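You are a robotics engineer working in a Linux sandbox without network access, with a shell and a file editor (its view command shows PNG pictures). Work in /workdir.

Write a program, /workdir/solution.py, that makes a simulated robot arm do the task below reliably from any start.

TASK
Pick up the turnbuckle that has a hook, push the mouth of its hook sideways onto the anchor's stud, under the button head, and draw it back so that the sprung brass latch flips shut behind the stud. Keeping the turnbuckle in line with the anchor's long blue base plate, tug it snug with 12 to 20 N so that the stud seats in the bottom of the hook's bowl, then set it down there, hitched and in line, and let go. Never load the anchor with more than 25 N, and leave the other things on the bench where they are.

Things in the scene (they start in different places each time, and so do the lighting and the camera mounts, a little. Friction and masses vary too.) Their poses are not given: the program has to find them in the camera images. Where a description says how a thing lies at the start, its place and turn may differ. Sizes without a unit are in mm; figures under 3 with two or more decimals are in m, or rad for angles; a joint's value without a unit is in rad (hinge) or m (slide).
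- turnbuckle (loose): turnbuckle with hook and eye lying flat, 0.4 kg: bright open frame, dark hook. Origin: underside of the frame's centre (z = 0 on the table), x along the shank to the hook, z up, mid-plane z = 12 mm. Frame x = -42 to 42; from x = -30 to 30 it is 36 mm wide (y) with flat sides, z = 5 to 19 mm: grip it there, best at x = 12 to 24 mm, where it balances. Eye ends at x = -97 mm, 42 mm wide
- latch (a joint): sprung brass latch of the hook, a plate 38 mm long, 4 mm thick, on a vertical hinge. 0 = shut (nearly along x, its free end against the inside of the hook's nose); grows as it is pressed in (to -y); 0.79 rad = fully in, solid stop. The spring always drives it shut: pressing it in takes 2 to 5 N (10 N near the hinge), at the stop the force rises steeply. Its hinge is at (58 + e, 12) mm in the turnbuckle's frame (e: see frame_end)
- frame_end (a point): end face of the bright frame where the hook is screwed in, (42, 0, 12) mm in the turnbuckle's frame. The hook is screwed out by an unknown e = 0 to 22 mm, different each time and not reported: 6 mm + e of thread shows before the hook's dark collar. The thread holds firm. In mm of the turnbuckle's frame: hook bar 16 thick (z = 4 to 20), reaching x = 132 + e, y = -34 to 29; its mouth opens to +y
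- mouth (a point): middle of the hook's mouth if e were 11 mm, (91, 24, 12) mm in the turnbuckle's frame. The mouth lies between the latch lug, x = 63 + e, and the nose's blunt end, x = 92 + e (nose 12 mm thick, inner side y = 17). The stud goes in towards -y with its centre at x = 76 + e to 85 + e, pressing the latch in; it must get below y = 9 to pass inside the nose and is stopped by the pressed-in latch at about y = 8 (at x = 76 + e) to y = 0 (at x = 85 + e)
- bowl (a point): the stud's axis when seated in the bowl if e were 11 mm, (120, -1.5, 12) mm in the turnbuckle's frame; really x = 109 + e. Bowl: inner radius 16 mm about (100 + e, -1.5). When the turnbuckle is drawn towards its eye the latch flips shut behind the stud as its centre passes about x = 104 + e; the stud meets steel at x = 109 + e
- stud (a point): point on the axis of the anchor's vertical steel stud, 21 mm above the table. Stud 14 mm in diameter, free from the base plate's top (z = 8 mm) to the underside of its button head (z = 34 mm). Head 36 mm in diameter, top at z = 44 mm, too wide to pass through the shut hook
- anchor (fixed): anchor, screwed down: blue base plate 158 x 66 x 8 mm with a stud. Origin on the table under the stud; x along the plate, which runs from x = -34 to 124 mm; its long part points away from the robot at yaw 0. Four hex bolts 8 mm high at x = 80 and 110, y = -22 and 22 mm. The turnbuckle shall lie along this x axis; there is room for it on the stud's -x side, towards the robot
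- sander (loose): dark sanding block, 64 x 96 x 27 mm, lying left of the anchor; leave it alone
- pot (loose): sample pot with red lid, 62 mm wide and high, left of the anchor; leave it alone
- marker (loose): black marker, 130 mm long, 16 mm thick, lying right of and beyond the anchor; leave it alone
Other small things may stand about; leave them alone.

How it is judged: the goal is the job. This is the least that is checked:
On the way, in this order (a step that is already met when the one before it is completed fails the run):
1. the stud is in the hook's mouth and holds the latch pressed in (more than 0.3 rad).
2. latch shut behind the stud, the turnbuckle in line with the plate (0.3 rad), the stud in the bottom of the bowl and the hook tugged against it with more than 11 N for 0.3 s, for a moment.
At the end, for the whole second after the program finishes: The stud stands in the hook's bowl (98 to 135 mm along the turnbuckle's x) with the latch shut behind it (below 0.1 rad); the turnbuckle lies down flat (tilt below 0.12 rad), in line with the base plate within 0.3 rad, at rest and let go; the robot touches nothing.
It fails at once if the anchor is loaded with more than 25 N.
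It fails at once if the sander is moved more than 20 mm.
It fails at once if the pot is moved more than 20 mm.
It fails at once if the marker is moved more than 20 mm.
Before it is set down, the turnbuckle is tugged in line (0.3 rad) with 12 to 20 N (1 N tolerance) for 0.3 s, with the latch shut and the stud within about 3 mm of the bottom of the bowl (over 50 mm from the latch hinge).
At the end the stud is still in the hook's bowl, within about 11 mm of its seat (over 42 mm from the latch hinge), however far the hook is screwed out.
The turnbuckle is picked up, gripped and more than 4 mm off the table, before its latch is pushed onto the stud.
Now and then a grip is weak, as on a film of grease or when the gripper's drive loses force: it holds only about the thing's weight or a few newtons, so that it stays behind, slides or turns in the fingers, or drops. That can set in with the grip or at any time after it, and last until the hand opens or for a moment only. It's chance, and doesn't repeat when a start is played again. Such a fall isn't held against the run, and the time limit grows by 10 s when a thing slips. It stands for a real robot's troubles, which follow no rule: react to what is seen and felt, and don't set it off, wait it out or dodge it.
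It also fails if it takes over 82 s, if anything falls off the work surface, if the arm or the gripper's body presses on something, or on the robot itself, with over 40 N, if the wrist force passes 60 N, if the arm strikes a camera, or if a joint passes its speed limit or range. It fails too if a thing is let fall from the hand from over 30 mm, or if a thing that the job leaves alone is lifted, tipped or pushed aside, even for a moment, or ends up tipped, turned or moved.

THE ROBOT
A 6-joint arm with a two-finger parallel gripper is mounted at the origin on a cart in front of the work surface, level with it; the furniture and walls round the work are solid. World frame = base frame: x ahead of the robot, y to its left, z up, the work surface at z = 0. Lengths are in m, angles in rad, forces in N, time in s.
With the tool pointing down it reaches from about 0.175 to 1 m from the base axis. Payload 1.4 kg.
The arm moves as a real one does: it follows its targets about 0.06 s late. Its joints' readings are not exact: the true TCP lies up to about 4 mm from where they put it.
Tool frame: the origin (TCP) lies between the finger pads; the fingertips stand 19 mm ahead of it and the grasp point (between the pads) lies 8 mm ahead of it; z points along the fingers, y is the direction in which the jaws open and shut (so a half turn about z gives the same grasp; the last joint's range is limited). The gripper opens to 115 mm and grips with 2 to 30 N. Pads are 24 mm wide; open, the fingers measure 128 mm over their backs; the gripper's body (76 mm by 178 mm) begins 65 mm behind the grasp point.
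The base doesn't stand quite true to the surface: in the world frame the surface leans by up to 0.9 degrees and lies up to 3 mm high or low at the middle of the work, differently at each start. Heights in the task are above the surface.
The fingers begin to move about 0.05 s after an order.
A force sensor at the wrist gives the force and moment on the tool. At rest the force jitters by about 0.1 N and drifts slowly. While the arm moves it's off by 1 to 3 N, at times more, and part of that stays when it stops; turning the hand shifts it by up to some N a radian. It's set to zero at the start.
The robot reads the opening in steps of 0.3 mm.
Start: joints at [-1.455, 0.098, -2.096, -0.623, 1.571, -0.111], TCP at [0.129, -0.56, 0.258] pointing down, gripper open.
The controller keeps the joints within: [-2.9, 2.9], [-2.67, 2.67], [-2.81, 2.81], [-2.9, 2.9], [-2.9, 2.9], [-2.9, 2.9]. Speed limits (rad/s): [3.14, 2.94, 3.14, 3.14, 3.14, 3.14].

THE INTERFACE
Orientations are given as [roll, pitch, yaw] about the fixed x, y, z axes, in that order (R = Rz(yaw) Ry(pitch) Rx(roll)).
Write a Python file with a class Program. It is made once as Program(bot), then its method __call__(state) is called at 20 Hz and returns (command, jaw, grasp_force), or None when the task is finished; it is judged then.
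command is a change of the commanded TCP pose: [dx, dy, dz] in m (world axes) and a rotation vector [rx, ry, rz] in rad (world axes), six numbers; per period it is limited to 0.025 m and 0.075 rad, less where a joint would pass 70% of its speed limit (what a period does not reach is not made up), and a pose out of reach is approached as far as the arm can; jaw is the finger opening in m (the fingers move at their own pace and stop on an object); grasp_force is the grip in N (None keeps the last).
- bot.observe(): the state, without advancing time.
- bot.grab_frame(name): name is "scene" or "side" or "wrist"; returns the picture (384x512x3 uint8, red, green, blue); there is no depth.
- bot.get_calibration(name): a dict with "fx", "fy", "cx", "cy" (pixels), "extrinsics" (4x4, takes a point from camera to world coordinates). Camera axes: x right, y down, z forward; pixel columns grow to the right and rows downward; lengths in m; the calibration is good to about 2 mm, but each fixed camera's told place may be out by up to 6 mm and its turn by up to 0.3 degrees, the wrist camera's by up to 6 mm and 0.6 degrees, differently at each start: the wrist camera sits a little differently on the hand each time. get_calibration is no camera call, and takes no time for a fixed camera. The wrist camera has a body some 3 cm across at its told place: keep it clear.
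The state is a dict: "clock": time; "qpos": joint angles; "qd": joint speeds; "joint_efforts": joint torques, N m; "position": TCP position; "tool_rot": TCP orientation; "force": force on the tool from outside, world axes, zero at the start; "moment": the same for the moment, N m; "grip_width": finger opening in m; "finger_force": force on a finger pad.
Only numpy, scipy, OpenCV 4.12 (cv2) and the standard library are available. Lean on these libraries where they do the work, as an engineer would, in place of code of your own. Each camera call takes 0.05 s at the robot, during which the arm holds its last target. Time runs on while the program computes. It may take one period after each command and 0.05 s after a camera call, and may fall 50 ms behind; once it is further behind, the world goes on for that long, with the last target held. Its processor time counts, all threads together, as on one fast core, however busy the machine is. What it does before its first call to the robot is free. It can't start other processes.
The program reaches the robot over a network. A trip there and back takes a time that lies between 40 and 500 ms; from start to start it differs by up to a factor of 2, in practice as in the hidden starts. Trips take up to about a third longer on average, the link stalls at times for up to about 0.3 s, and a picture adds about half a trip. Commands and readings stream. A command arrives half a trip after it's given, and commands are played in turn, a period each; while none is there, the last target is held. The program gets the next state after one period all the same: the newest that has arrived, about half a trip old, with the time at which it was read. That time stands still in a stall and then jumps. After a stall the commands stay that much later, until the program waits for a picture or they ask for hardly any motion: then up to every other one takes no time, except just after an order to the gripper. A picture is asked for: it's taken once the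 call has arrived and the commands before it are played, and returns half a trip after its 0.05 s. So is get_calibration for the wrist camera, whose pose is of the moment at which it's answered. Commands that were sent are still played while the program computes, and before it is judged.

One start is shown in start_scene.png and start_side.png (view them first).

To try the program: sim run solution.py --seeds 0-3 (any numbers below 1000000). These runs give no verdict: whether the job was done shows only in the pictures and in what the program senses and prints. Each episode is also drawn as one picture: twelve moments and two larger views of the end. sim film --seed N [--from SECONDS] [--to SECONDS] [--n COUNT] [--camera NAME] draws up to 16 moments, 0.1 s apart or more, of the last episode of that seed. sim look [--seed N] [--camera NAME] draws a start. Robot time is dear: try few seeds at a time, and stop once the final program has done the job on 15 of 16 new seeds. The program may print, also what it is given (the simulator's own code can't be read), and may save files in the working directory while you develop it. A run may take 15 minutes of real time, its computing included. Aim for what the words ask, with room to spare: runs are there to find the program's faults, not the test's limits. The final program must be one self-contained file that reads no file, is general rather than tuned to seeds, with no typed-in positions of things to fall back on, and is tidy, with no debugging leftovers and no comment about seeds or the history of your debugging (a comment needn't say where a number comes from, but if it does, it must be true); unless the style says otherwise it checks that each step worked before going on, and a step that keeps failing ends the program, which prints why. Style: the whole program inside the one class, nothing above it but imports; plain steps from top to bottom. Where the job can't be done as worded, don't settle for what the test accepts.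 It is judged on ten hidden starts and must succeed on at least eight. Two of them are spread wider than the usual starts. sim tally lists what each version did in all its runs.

```bash
cd /workdir; ls -la; sim --help; nproc; python3 -V
```

View /workdir/start_scene.png

View /workdir/start_side.png

```text
total 572
drwxr-xr-x  3 agent agent   4096 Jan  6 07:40 .
drwxr-xr-x 23 root  root    4096 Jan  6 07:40 ..
drwxr-xr-x  2 agent agent   4096 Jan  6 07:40 pics
-rw-r--r--  1 agent agent 323258 Jan  1  1970 start_scene.png
-rw-r--r--  1 agent agent 245795 Jan  1  1970 start_side.png
usage: sim [-h] {run,look,film,tally} ...

positional arguments:
  {run,look,film,tally}

options:
  -h, --help            show this help message and exit
4
Python 3.13.15
```

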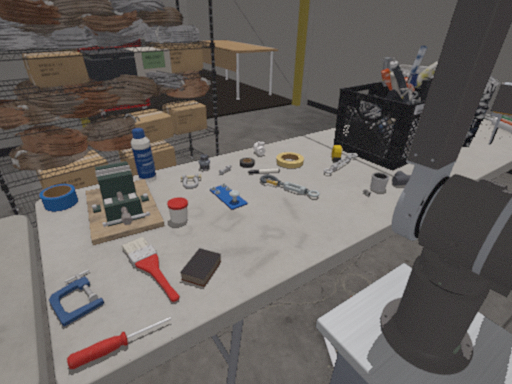

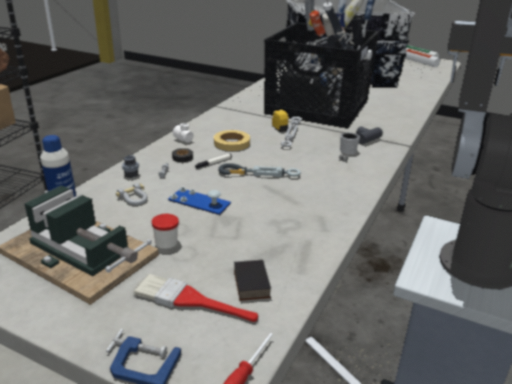

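```bash
cd /workdir; ls -la pics; for c in run look film tally; do sim $c --help; done; python3 -c "
import cv2,scipy,numpy;print(cv2.__version__,scipy.__version__,numpy.__version__)"; pip list 2>/dev/null
```

```text
total 8
drwxr-xr-x 2 agent agent 4096 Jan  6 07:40 .
drwxr-xr-x 3 agent agent 4096 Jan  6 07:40 ..
usage: sim run [-h] [--seeds SEEDS] [--film] program

positional arguments:
  program

options:
  -h, --help     show this help message and exit
  --seeds SEEDS
  --film
usage: sim look [-h] [--seed SEED] [--camera CAMERA]

options:
  -h, --help       show this help message and exit
  --seed SEED
  --camera CAMERA
usage: sim film [-h] [--seed SEED] [--from START] [--to STOP] [--n N]
                [--camera CAMERA]

options:
  -h, --help       show this help message and exit
  --seed SEED
  --from START
  --to STOP
  --n N
  --camera CAMERA
usage: sim tally [-h] [program]

positional arguments:
  program

options:
  -h, --help  show this help message and exit
4.12.0 1.16.1 2.3.5
```

```bash
cd /workdir; for s in 1 2 3 4 5 6; do sim look --seed $s --camera scene; done; sim look --seed 1 --camera wrist; ls pics
```

```text
picture: /workdir/pics/look_1.png
picture: /workdir/pics/look_2.png
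picture: /workdir/pics/look_3.png
picture: /workdir/pics/look_4.png
picture: /workdir/pics/look_5.png
picture: /workdir/pics/look_6.png
picture: /workdir/pics/look_7.png
look_1.png
look_2.png
look_3.png
look_4.png
look_5.png
look_6.png
look_7.png
```

```bash
cd /workdir; python3 -c "
import cv2,numpy as np
ims=[cv2.imread(f'pics/look_{i}.png') for i in range(1,8)]
print([i.shape for i in ims])
cv2.imwrite('m.png',np.vstack([np.hstack(ims[:3]),np.hstack(ims[3:6])]))"
```

View /workdir/m.png

View /workdir/pics/look_7.png

```text
[(384, 512, 3), (384, 512, 3), (384, 512, 3), (384, 512, 3), (384, 512, 3), (384, 512, 3), (384, 512, 3)]
```

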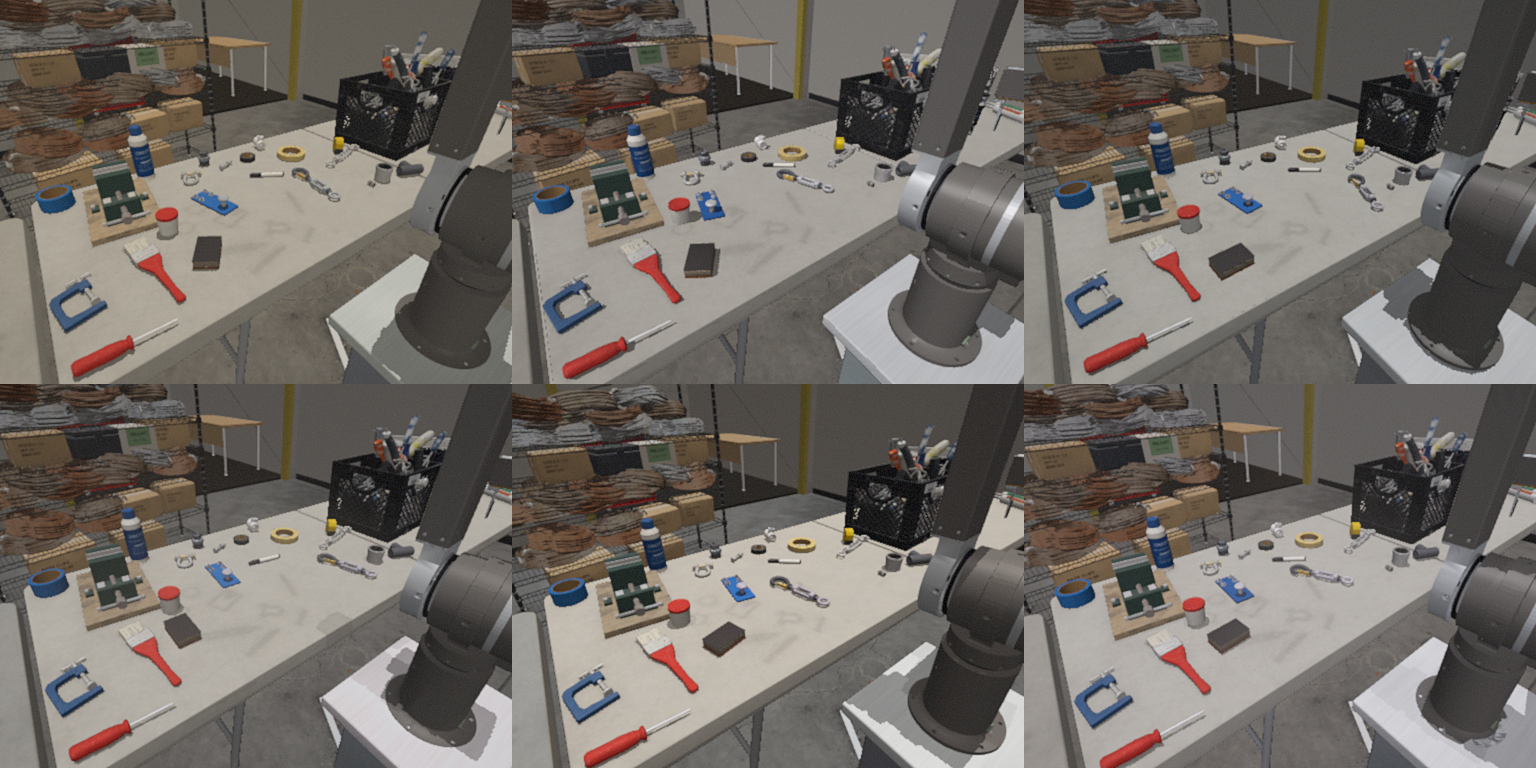

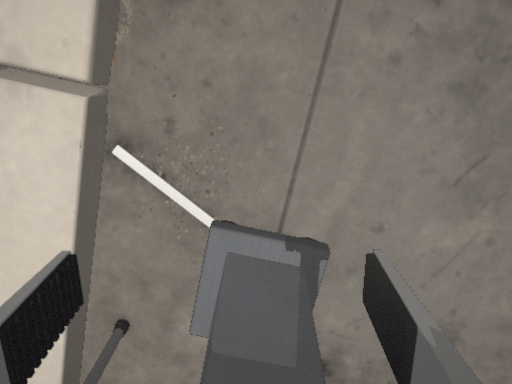

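```bash
cd /workdir; mkdir -p data; cat > probe.py <<'E'
import numpy as np, cv2, pickle, time
from scipy.spatial.transform import Rotation as Ro
class Program:
    def __init__(s,bot):
        s.bot=bot; s.g=s.run()
    def __call__(s,st):
        s.st=st
        return next(s.g,None)
    def run(s):
        np.set_printoptions(precision=4,suppress=True)
        print(s.st)
        out={}
        for n in ('scene','side','wrist'):
            c=s.bot.get_calibration(n); print(n,c, s.bot.observe()['clock']); out[n]=(s.bot.grab_frame(n),c); print(s.bot.observe()['clock'])
        R=Ro.from_euler('xyz',s.st['tool_rot']).as_matrix() if np.size(s.st['tool_rot'])==3 else np.array(s.st['tool_rot'])
        T=np.eye(4);T[:3,:3]=R;T[:3,3]=s.st['position']
        print(R); print(np.linalg.inv(T)@np.array(out['wrist'][1]['extrinsics']))
        pickle.dump(out,open('data/p0.pkl','wb'))
        yield np.zeros(6),0.115,10
E
sim run probe.py --seeds 0
```

```text
seed 0: ran (1.97 s)
  peaks (forces smoothed over 0.04 s; joint_speed as a share of its limit): {'wrist_N': 0.02, 'joint_speed': 0.0}
  printed:
    {'clock': 0.0, 'qpos': array([-1.4554,  0.0986, -2.0957, -0.6224,  1.5708, -0.1115]), 'qd': array([ 0.002 , -0.0011, -0.0039, -0.0015, -0.0032,  0.0001]), 'joint_efforts': array([ -0.0508, -17.4428,  15.2918,  -2.2961,  -0.0048,   0.0065]), 'position': array([ 0.1293, -0.5602,  0.2571]), 'tool_rot': array([-3.1415,  0.001 , -1.344 ]), 'force': array([0., 0., 0.]), 'moment': array([-0.    , -0.0006,  0.0004]), 'finger_force': 0.0, 'grip_width': 0.11520399999999999}
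    scene {'fx': 307.84571968545487, 'fy': 307.84571968545487, 'cx': 257.9743433302973, 'cy': 193.93875275169563, 'extrinsics': array([[-0.6186, -0.3983,  0.6773, -0.1164],
           [-0.7851,  0.3466, -0.5133,  0.4961],
           [-0.0304, -0.8493, -0.5271,  0.5488],
           [ 0.    ,  0.    ,  0.    ,  1.    ]])} 0.0
    0.125
    side {'fx': 510.72353411354925, 'fy': 510.72353411354925, 'cx': 250.12129287985778, 'cy': 190.6397183036675, 'extrinsics': array([[-0.9066, -0.1955,  0.374 ,  0.0444],
           [-0.4216,  0.4536, -0.7852,  1.0565],
           [-0.0162, -0.8695, -0.4937,  0.7057],
           [ 0.    ,  0.    ,  0.    ,  1.    ]])} 0.125
    0.2667
    wrist {'fx': 411.7464742539357, 'fy': 411.7464742539357, 'cx': 258.15743986208025, 'cy': 186.76938337373417, 'extrinsics': array([[-0.9747, -0.2125, -0.0692,  0.1364],
           [-0.2234,  0.9271,  0.301 , -0.6456],
           [ 0.0002,  0.3088, -0.9511,  0.3874],
           [ 0.    ,  0.    ,  0.    ,  1.    ]])} 0.375
    0.5417
    [[ 0.2249 -0.9744 -0.0001]
     [-0.9744 -0.2249  0.001 ]
     [-0.001  -0.0001 -1.    ]]
    [[-0.0015 -0.9514 -0.3078  0.0847]
     [ 1.     -0.0015 -0.0001  0.0123]
     [-0.0003 -0.3078  0.9514 -0.1304]
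     [ 0.      0.      0.      1.    ]]
seed 0 drawn, picture: /workdir/pics/film_1_0.png
1 run
```

```bash
cd /workdir; python3 -c "
import pickle,numpy as np,cv2
d=pickle.load(open('data/p0.pkl','rb'))
im,c=d['scene'];E=c['extrinsics']
for n,(u,v) in dict(stud=(234,201),tb=(293,189),eye=(313,196),hook=(266,180),decoy=(343,163),pot=(178,218),crate=(395,168),bottle=(145,175),tape=(290,162),cup=(379,190),tb3=(345,194),tb4=(346,182),marker=(264,172),shackle=(190,182)).items():
  r=E[:3,:3]@np.array([(u-c['cx'])/c['fx'],(v-c['cy'])/c['fy'],1]);print(n,(E[:3,3]-r*E[2,3]/r[2]).round(3))
"
```

```text
stud [0.606 0.048 0.   ]
tb [ 0.535 -0.15   0.   ]
eye [ 0.459 -0.168  0.   ]
hook [ 0.645 -0.12   0.   ]
decoy [ 0.55  -0.436  0.   ]
pot [0.64  0.232 0.   ]
crate [ 0.393 -0.547  0.   ]
bottle [0.983 0.204 0.   ]
tape [ 0.696 -0.287  0.   ]
cup [ 0.34  -0.363  0.   ]
tb3 [ 0.398 -0.257  0.   ]
tb4 [ 0.447 -0.324  0.   ]
marker [ 0.698 -0.154  0.   ]
shackle [0.817 0.098 0.   ]
```

```bash
cd /workdir; cat > probe.py <<'E'
import numpy as np, cv2, pickle, time
from scipy.spatial.transform import Rotation as Ro
class Program:
    def __init__(s,bot):
        s.bot=bot; s.g=s.run(); s.out=[]; s.log=[]
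    def __call__(s,st):
        s.st=st; s.log.append(st)
        return next(s.g,None)
    def move(s,p,yaw,v=0.35,w=1.0):
        p=np.array(p,float);R=Ro.from_euler('xyz',[np.pi,0,yaw])
        d=p-s.p; r=(R*s.R.inv()).as_rotvec()
        n=int(max(np.linalg.norm(d)/v,np.linalg.norm(r)/w,0.3)*20*1.57)+1
        f=np.diff((1-np.cos(np.linspace(0,np.pi,n+1)))/2)
        for k in f: yield np.r_[d*k,r*k],0.115,10
        s.p=p;s.R=R
        for i in range(8): yield np.zeros(6),0.115,10
    def snap(s):
        t=s.st['clock']
        im=s.bot.grab_frame('wrist');c=s.bot.get_calibration('wrist');st=s.bot.observe()
        s.out.append((im,c,st)); print(t,st['clock'],st['position'],s.p,st['tool_rot'],st['force'],st['qpos'])
    def run(s):
        np.set_printoptions(precision=4,suppress=True)
        s.p=np.array(s.st['position']);s.R=Ro.from_euler('xyz',s.st['tool_rot'])
        for n in ('scene','side'): s.out.append((s.bot.grab_frame(n),s.bot.get_calibration(n),s.st))
        yield from s.move([0.25,-0.3,0.35],-0.8)
        yield from s.move([0.6,-0.1,0.35],0); s.snap()
        yield from s.move([0.53,-0.15,0.12],0.25); s.snap()
        yield from s.move([0.55,-0.145,0.05],0.25); s.snap()
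        yield from s.move([0.55,-0.145,0.12],0.25)
        yield from s.move([0.62,-0.145,0.12],0.25); s.snap()
        yield from s.move([0.6,-0.145,0.12],0.25+1.57); s.snap()
        yield from s.move([0.62,0.05,0.12],0); s.snap()
        yield from s.move([0.5,0.05,0.04],0); s.snap()
        pickle.dump((s.out,s.log),open('data/p1.pkl','wb'))
E
sim run probe.py --seeds 0; python3 -c "
import pickle,numpy as np,cv2
o,l=pickle.load(open('data/p1.pkl','rb'))
ims=[x[0][:,:,::-1] for x in o]
cv2.imwrite('m.png',np.vstack([np.hstack(ims[i:i+3]) for i in (0,3,6)]))"
```

View /workdir/m.png

```text
seed 0: ran (18.97 s)
  peaks (forces smoothed over 0.04 s; joint_speed as a share of its limit): {'wrist_N': 1.55, 'joint_speed': 0.37}
  printed:
    4.3417 4.5917 [ 0.5999 -0.0999  0.3507] [ 0.6  -0.1   0.35] [ 3.1414 -0.0016  0.0002] [-0.9947 -0.3724 -0.2073] [-0.2704  0.0574 -1.9001 -0.3882  1.5711 -0.2706]
    6.15 6.4 [ 0.5305 -0.1504  0.1219] [ 0.53 -0.15  0.12] [ 3.1399 -0.0033  0.2498] [-1.1444 -0.6094 -0.2209] [-0.3927  0.3275 -2.246  -1.0064  1.5714 -0.6425]
    7.3 7.5417 [ 0.5514 -0.1454  0.0539] [ 0.55  -0.145  0.05 ] [ 3.1378 -0.0064  0.2503] [-0.9524 -0.5727 -0.1318] [-0.3704  0.528  -2.2011 -1.1659  1.5714 -0.6207]
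    9.3417 9.6417 [ 0.6184 -0.1447  0.1198] [ 0.62  -0.145  0.12 ] [-3.1404  0.0007  0.2496] [-0.9689 -0.7455 -0.0124] [-0.3309  0.4633 -2.0259 -0.9172  1.5714 -0.5805]
    12.5417 12.7833 [ 0.6    -0.1451  0.1204] [ 0.6   -0.145  0.12 ] [ 3.1416 -0.0012  1.82  ] [-0.2808 -1.6143  0.0602] [-0.3413  0.4342 -2.0736 -0.9364  1.5718 -2.1613]
    16.0833 16.3333 [0.62   0.0498 0.1205] [0.62 0.05 0.12] [ 3.1415 -0.0012 -0.0003] [-1.1432 -0.4491  0.0607] [-0.0228  0.4417 -2.0619 -0.934   1.5707 -0.0225]
    17.3833 17.6417 [0.5026 0.0499 0.042 ] [0.5  0.05 0.04] [ 3.1413 -0.0057  0.    ] [-1.116  -0.6664 -0.1592] [-0.0279  0.4933 -2.3611 -1.2893  1.5707 -0.0279]
seed 0 drawn, picture: /workdir/pics/film_2_0.png
1 run
```

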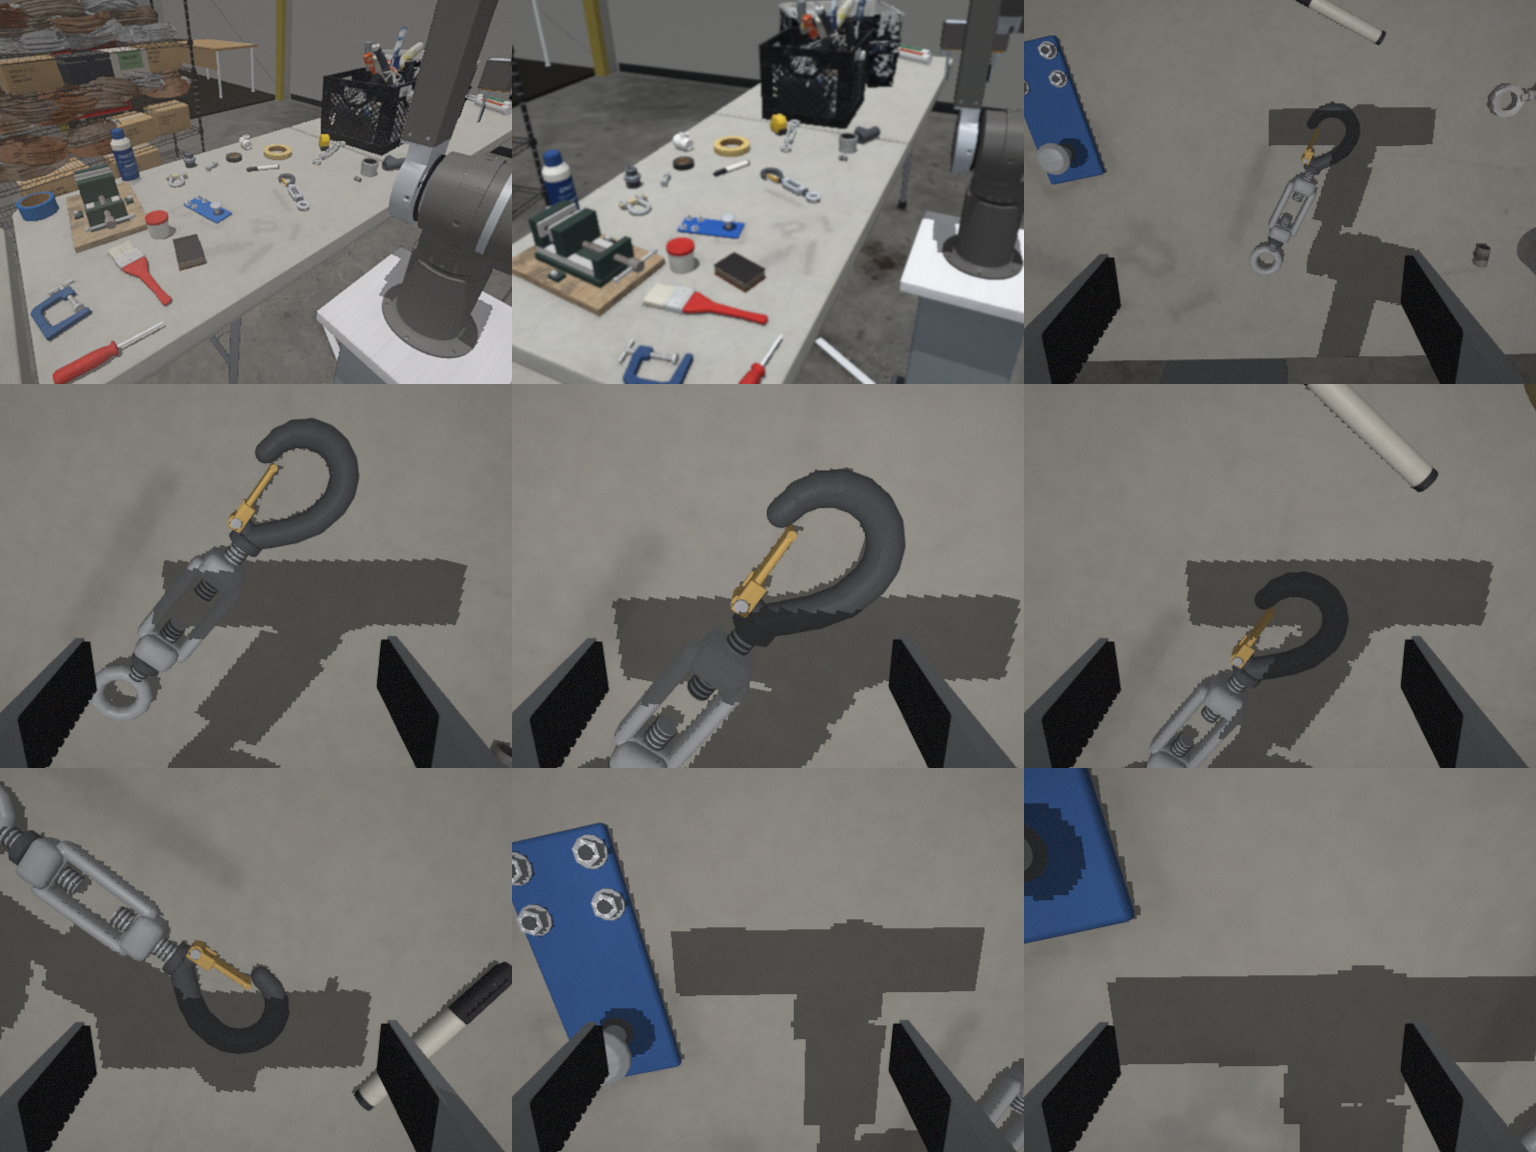

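```bash
cd /workdir; python3 -c "
import pickle,numpy as np,cv2
np.set_printoptions(precision=4,suppress=True,linewidth=200)
o,l=pickle.load(open('data/p1.pkl','rb'))
for s in l:
  if 5.3<s['clock']<9.0 or s['clock']>16.8: print(round(s['clock'],3),s['position'],s['tool_rot'],s['force'].round(2))
ims=[]
for i in (3,4,5,6):
  im=o[i][0]; f=cv2.GaussianBlur(im.astype(np.float32),(0,0),1)+1
  ch=np.log(f[...,2]/f[...,0])
  ims.append(np.hstack([im[...,::-1],cv2.cvtColor(np.clip(128+ch*700,0,255).astype(np.uint8),cv2.COLOR_GRAY2BGR)]))
cv2.imwrite('m.png',np.vstack([np.hstack(ims[:2]),np.hstack(ims[2:])]))
for x in o[2:]:
  from scipy.spatial.transform import Rotation as Ro
  T=np.eye(4);T[:3,:3]=Ro.from_euler('xyz',x[2]['tool_rot']).as_matrix();T[:3,3]=x[2]['position']
  M=np.linalg.inv(T)@x[1]['extrinsics'];print(M[:3,3],Ro.from_matrix(M[:3,:3]).as_rotvec())
"; python3 -c "import matplotlib"
```

View /workdir/m.png

```text
5.35 [ 0.56   -0.128   0.2222] [ 3.1408 -0.0021  0.1406] [-0.91 -0.64  0.62]
5.4 [ 0.5551 -0.1312  0.2064] [ 3.1412 -0.0011  0.1567] [-1.64 -0.35 -1.02]
5.442 [ 0.5509 -0.1335  0.194 ] [-3.1405  0.0015  0.1683] [-1.57 -0.51 -0.17]
5.5 [ 0.5464 -0.1369  0.1785] [-3.1405  0.0014  0.1858] [-1.74 -1.1   0.1 ]
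5.55 [ 0.5428 -0.1399  0.1659] [-3.1412  0.0002  0.1997] [-1.09 -0.36  0.88]
5.6 [ 0.539  -0.1425  0.1536] [-3.1406  0.001   0.2123] [-1.32 -0.55  0.08]
5.65 [ 0.5354 -0.1447  0.1424] [-3.1395  0.0026  0.2232] [-1.7  -0.71 -0.06]
5.692 [ 0.5328 -0.1461  0.1344] [-3.1386  0.0039  0.231 ] [-1.05 -0.66  0.11]
5.75 [ 0.53   -0.1479  0.1255] [-3.1375  0.0052  0.2395] [-1.22 -1.09 -0.34]
5.8 [ 0.5284 -0.1489  0.1202] [-3.1369  0.0059  0.2445] [-1.16 -0.81 -0.65]
5.85 [ 0.5277 -0.1495  0.1174] [-3.1367  0.0061  0.2473] [-1.31 -0.78 -0.89]
5.9 [ 0.5279 -0.1498  0.1171] [-3.1374  0.005   0.2487] [-1.14 -0.99 -0.17]
5.942 [ 0.5284 -0.15    0.1179] [-3.1384  0.0034  0.249 ] [-0.92 -0.68 -0.22]
6.0 [ 0.5293 -0.1503  0.1196] [-3.1406  0.0005  0.2492] [-0.8  -0.38  0.25]
6.05 [ 0.53   -0.1506  0.121 ] [ 3.1409 -0.0018  0.2491] [-1.15 -0.63  0.19]
6.092 [ 0.5303 -0.1508  0.1216] [ 3.1401 -0.0028  0.2491] [-0.98 -0.51 -0.03]
6.15 [ 0.5304 -0.1508  0.1219] [ 3.1399 -0.0032  0.2492] [-1.14 -0.58 -0.14]
6.442 [ 0.5305 -0.1504  0.1219] [ 3.1399 -0.0033  0.2499] [-1.17 -0.53 -0.2 ]
6.5 [ 0.5305 -0.1503  0.1219] [ 3.1398 -0.0033  0.25  ] [-1.16 -0.52 -0.19]
6.542 [ 0.5307 -0.1504  0.1219] [ 3.1393 -0.004   0.2501] [-1.38 -0.75  0.11]
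6.6 [ 0.5321 -0.1503  0.1208] [ 3.1368 -0.0074  0.2502] [-1.65 -0.93  0.81]
6.65 [ 0.5345 -0.1502  0.1167] [ 3.1344 -0.0106  0.2501] [-0.95 -0.91  1.09]
6.692 [ 0.5368 -0.1498  0.1105] [ 3.1336 -0.0118  0.2502] [-0.17 -0.72  1.44]
6.75 [ 0.5401 -0.149   0.0982] [ 3.1344 -0.0108  0.2502] [-1.07 -1.02  0.76]
6.8 [ 0.5427 -0.1479  0.0858] [ 3.1364 -0.0081  0.2503] [-1.29 -1.02 -0.08]
6.842 [ 0.5447 -0.1471  0.0752] [ 3.1385 -0.0053  0.2505] [-0.62 -1.02  0.27]
6.9 [ 0.5468 -0.1459  0.0617] [ 3.1415 -0.001   0.2506] [-1.32 -0.71  0.38]
6.95 [ 0.5481 -0.1451  0.0529] [-3.1393  0.0022  0.2508] [-1.14 -0.63 -0.61]
7.0 [ 0.5487 -0.1446  0.0474] [-3.1375  0.0047  0.2509] [-1.   -0.5  -1.11]
7.05 [ 0.5488 -0.1444  0.046 ] [-3.137   0.0053  0.2508] [-1.14 -0.76 -1.01]
7.1 [ 0.5494 -0.1447  0.0475] [-3.1387  0.003   0.2505] [-1.21 -0.45 -0.15]
7.15 [ 0.5503 -0.145   0.0502] [ 3.1415 -0.0011  0.2505] [-0.97 -0.4   0.56]
7.192 [ 0.5511 -0.1453  0.0521] [ 3.1394 -0.004   0.2505] [-1.05 -0.51  0.56]
7.242 [ 0.5516 -0.1455  0.0536] [ 3.1379 -0.0061  0.2505] [-0.89 -0.5  -0.06]
7.3 [ 0.5518 -0.1456  0.0541] [ 3.1374 -0.0069  0.2504] [-1.   -0.68 -0.04]
7.592 [ 0.5514 -0.1455  0.0539] [ 3.1377 -0.0064  0.2503] [-1.01 -0.74 -0.18]
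7.642 [ 0.5514 -0.1454  0.0539] [ 3.1377 -0.0064  0.2503] [-0.96 -0.7  -0.16]
7.692 [ 0.5514 -0.1454  0.0541] [ 3.1379 -0.0062  0.2503] [-0.86 -0.65 -0.2 ]
7.733 [ 0.5507 -0.1452  0.0548] [ 3.1396 -0.0037  0.2503] [-1.12 -0.37 -0.79]
7.783 [ 0.5495 -0.1447  0.0577] [-3.1402  0.0009  0.2503] [-1.04 -0.22 -1.49]
7.842 [ 0.5487 -0.1444  0.0657] [-3.1382  0.0038  0.2502] [-1.03 -0.43 -0.95]
7.892 [ 0.5487 -0.1444  0.0762] [-3.1385  0.0033  0.2503] [-0.81 -0.13 -0.35]
7.942 [ 0.5492 -0.1446  0.0885] [-3.1403  0.0009  0.2503] [-1.3  -0.48  0.48]
7.992 [ 0.5497 -0.1448  0.1009] [ 3.1407 -0.0022  0.2503] [-2.03 -1.19  0.09]
8.042 [ 0.5503 -0.145   0.112 ] [ 3.1383 -0.0056  0.2503] [-1.33 -0.56  0.31]
8.092 [ 0.551  -0.1453  0.1209] [ 3.1359 -0.009   0.2503] [-1.33 -0.42  1.19]
8.133 [ 0.5516 -0.1455  0.1257] [ 3.1341 -0.0115  0.2504] [-1.26 -0.9   1.25]
8.183 [ 0.5521 -0.1457  0.1276] [ 3.1334 -0.0125  0.2504] [-0.97 -0.76  1.21]
8.233 [ 0.5516 -0.1455  0.1261] [ 3.1352 -0.0099  0.2503] [-1.1  -0.71  0.82]
8.292 [ 0.5507 -0.1452  0.1227] [ 3.139  -0.0046  0.2503] [-0.81 -0.72 -0.21]
8.342 [ 0.55   -0.1449  0.1202] [-3.1414 -0.0008  0.2503] [-1.31 -0.95  0.2 ]
8.392 [ 0.5496 -0.1447  0.1188] [-3.14    0.0013  0.2503] [-1.23 -0.79 -0.02]
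8.442 [ 0.5495 -0.1447  0.1183] [-3.1394  0.002   0.2503] [-1.35 -0.71 -0.07]
8.492 [ 0.5494 -0.1447  0.1182] [-3.1394  0.0021  0.2502] [-1.07 -0.71  0.14]
8.542 [ 0.5494 -0.1447  0.1182] [-3.1394  0.0021  0.2503] [-1.1  -0.67  0.08]
8.592 [ 0.5496 -0.1447  0.1182] [-3.1393  0.0022  0.2496] [-1.56 -0.68 -0.06]
8.642 [ 0.5513 -0.1448  0.1183] [-3.1388  0.003   0.2484] [-2.31 -1.28 -0.17]
8.692 [ 0.5564 -0.1449  0.1187] [-3.1387  0.0031  0.2477] [-2.43 -0.83 -0.18]
8.742 [ 0.5651 -0.1451  0.1194] [-3.1395  0.0021  0.2476] [-1.36 -0.64  0.24]
8.792 [ 0.5762 -0.1455  0.1199] [-3.1404  0.0007  0.2478] [-0.87 -0.63  0.03]
8.842 [ 0.5882 -0.1458  0.1202] [-3.1411 -0.0003  0.2481] [-1.5  -0.6  -0.31]
8.883 [ 0.5979 -0.146   0.1202] [-3.1415 -0.0009  0.2485] [-0.99 -0.74 -0.25]
8.933 [ 0.6081 -0.1461  0.1199] [ 3.1415 -0.0012  0.2489] [-1.53 -0.74  0.29]
8.992 [ 0.6171 -0.1462  0.1195] [ 3.1414 -0.0014  0.2494] [-0.41 -1.18  0.56]
16.825 [0.571  0.0508 0.0884] [ 3.1414 -0.0064  0.001 ] [-0.34  0.3   1.07]
16.875 [0.5554 0.0509 0.0783] [ 3.1414 -0.0046  0.0012] [-0.8  -0.66  0.43]
16.933 [0.5377 0.051  0.0668] [ 3.1415 -0.0023  0.0013] [-0.69 -1.14 -0.43]
16.983 [0.5239 0.0509 0.0576] [3.1415 0.     0.0012] [-1.34 -0.48 -0.1 ]
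17.033 [0.512  0.051  0.0495] [3.1416 0.0028 0.0013] [-2.17 -0.72  0.44]
17.083 [0.5029 0.051  0.0431] [-3.1415  0.0059  0.0012] [-1.97 -0.94  0.16]
17.133 [0.497  0.0509 0.0386] [-3.1415  0.0088  0.0011] [-2.33 -0.26 -0.07]
17.183 [0.495  0.0509 0.0368] [-3.1414  0.0101  0.0011] [-2.32 -0.37 -0.88]
17.233 [0.4965 0.0507 0.0375] [-3.1415  0.0074  0.0011] [-1.34 -0.71 -0.22]
17.283 [0.4991 0.0506 0.0391] [3.1416 0.0021 0.0009] [-0.99 -0.39  0.12]
17.333 [0.5014 0.0504 0.0407] [ 3.1415 -0.0027  0.0008] [-0.73 -0.51  0.07]
17.383 [0.5023 0.0502 0.0416] [ 3.1414 -0.005   0.0006] [-0.81 -0.69  0.05]
[ 0.0847  0.0123 -0.1305] [-0.2457 -0.2455  1.5584]
[ 0.0847  0.0123 -0.1305] [-0.2457 -0.2455  1.5583]
[ 0.0847  0.0123 -0.1305] [-0.2457 -0.2455  1.5583]
[ 0.0847  0.0123 -0.1304] [-0.2457 -0.2456  1.5583]
[ 0.0847  0.0123 -0.1305] [-0.2457 -0.2455  1.5583]
[ 0.0847  0.0123 -0.1305] [-0.2457 -0.2455  1.5583]
[ 0.0847  0.0123 -0.1305] [-0.2457 -0.2455  1.5583]
Traceback (most recent call last):
  File "<string>", line 1, in <module>
    import matplotlib
ModuleNotFoundError: No module named 'matplotlib'
```

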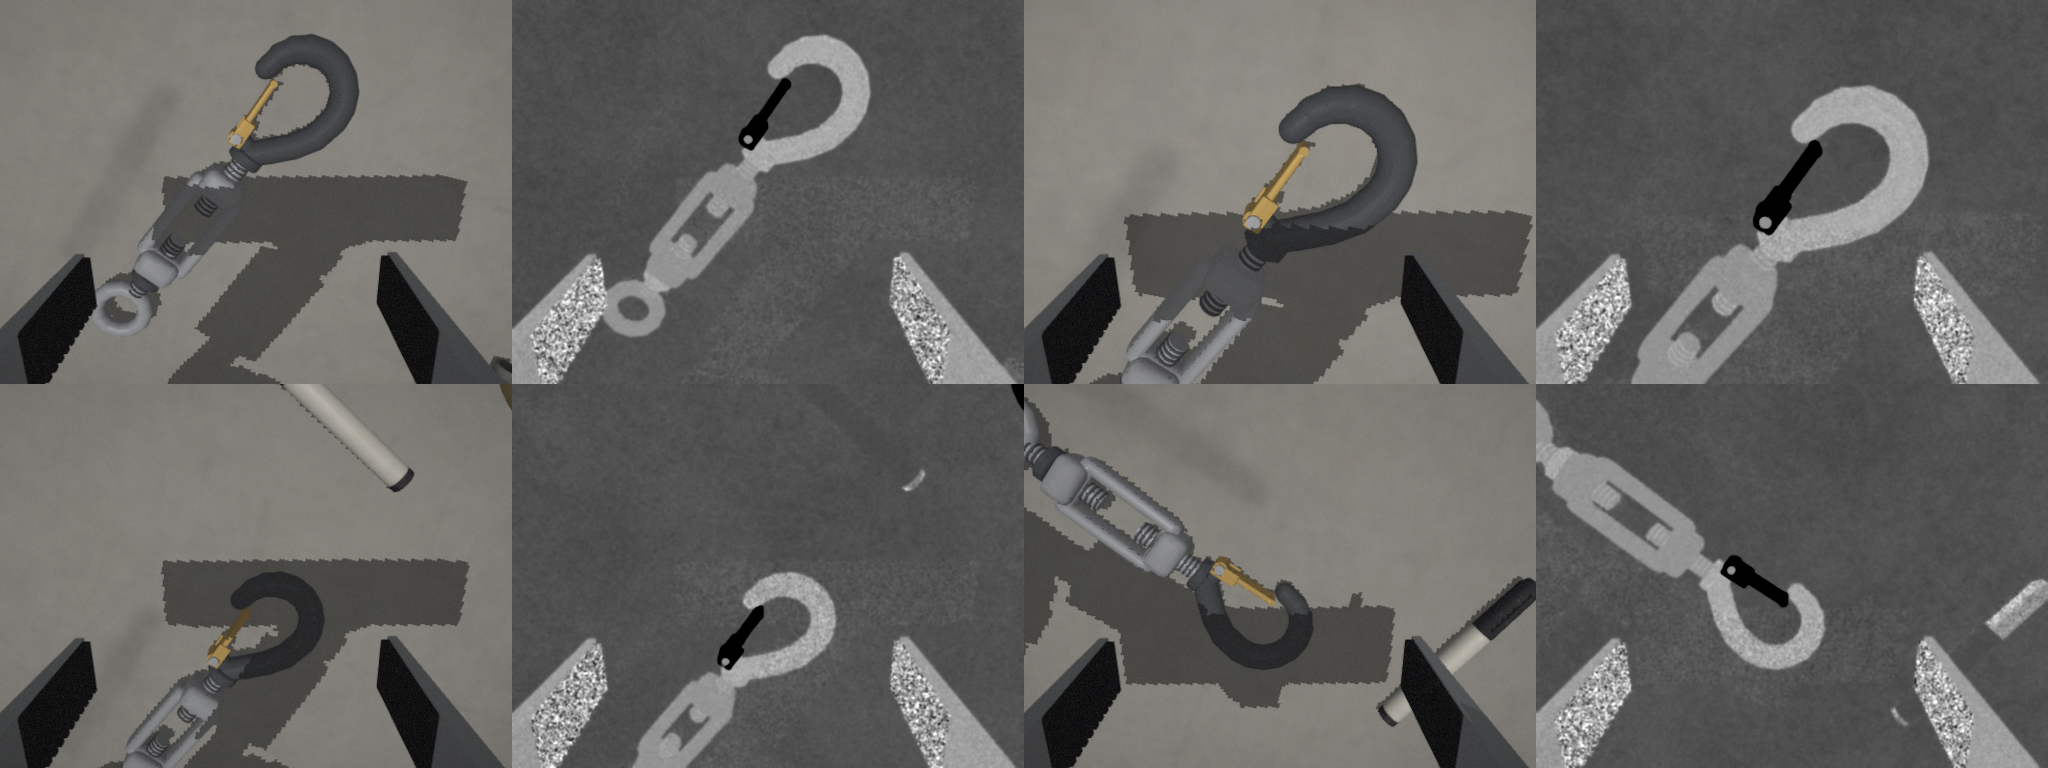

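```bash
cd /workdir; cat > ortho.py <<'E'
import pickle,numpy as np,cv2
o,l=pickle.load(open('data/p1.pkl','rb'))
def ortho(im,c,x0,y0,yaw,z,xr,yr,s):
    K=np.array([[c['fx'],0,c['cx']],[0,c['fy'],c['cy']],[0,0,1]]);W=np.linalg.inv(c['extrinsics'])
    cs,sn=np.cos(yaw),np.sin(yaw)
    A=np.array([[cs,-sn,x0],[sn,cs,y0],[0,0,z],[0,0,1]])@np.array([[s,0,xr[0]],[0,-s,yr[1]],[0,0,1]])
    return cv2.warpPerspective(im,K@W[:3]@A,(int((xr[1]-xr[0])/s),int((yr[1]-yr[0])/s)),flags=cv2.INTER_CUBIC|cv2.WARP_INVERSE_MAP)
def bp(c,u,v,z):
    E=c['extrinsics'];r=E[:3,:3]@np.array([(u-c['cx'])/c['fx'],(v-c['cy'])/c['fy'],1]);return E[:3,3]+r*(z-E[2,3])/r[2]
if __name__=='__main__':
  im,c,_=o[3]
  eye=bp(c,124,308,.012);col=bp(c,245,160,.012);d=col-eye;yaw=np.arctan2(d[1],d[0]);p=eye+0.076*d/np.linalg.norm(d);print(p,yaw)
  out=[]
  for i in (3,4,6):
    im,c,_=o[i]
    r=ortho(im,c,p[0],p[1],yaw,.012,(-.11,.16),(-.045,.045),1/6000)[...,::-1].copy()
    r=np.clip(r*1.5,0,255).astype(np.uint8)
    for x in range(-100,160,10):
        cv2.line(r,((x+110)*6,0),((x+110)*6,540),(0,255,0) if x%50==0 else (0,130,0),1);cv2.putText(r,str(x),((x+110)*6,12),0,.45,(0,0,255))
    for y in range(-40,45,10):
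        cv2.line(r,(0,(45-y)*6),(1620,(45-y)*6),(0,255,0) if y==0 else (0,130,0),1)
    out.append(r)
  cv2.imwrite('m.png',np.vstack(out))
E
python3 ortho.py; for s in 7 8 9 10 11 12 13 14 15 16 17 18; do sim look --seed $s --camera side >/dev/null; done; python3 -c "
import cv2,numpy as np
ims=[cv2.imread(f'pics/look_{i}.png')[70:330] for i in range(8,20)]
cv2.imwrite('m2.png',np.vstack([np.hstack(ims[i:i+3]) for i in (0,3,6,9)]))"
```

View /workdir/m.png

View /workdir/m2.png

```text
[ 0.50395299 -0.12546077  0.012     ] -0.4293799672913894
```

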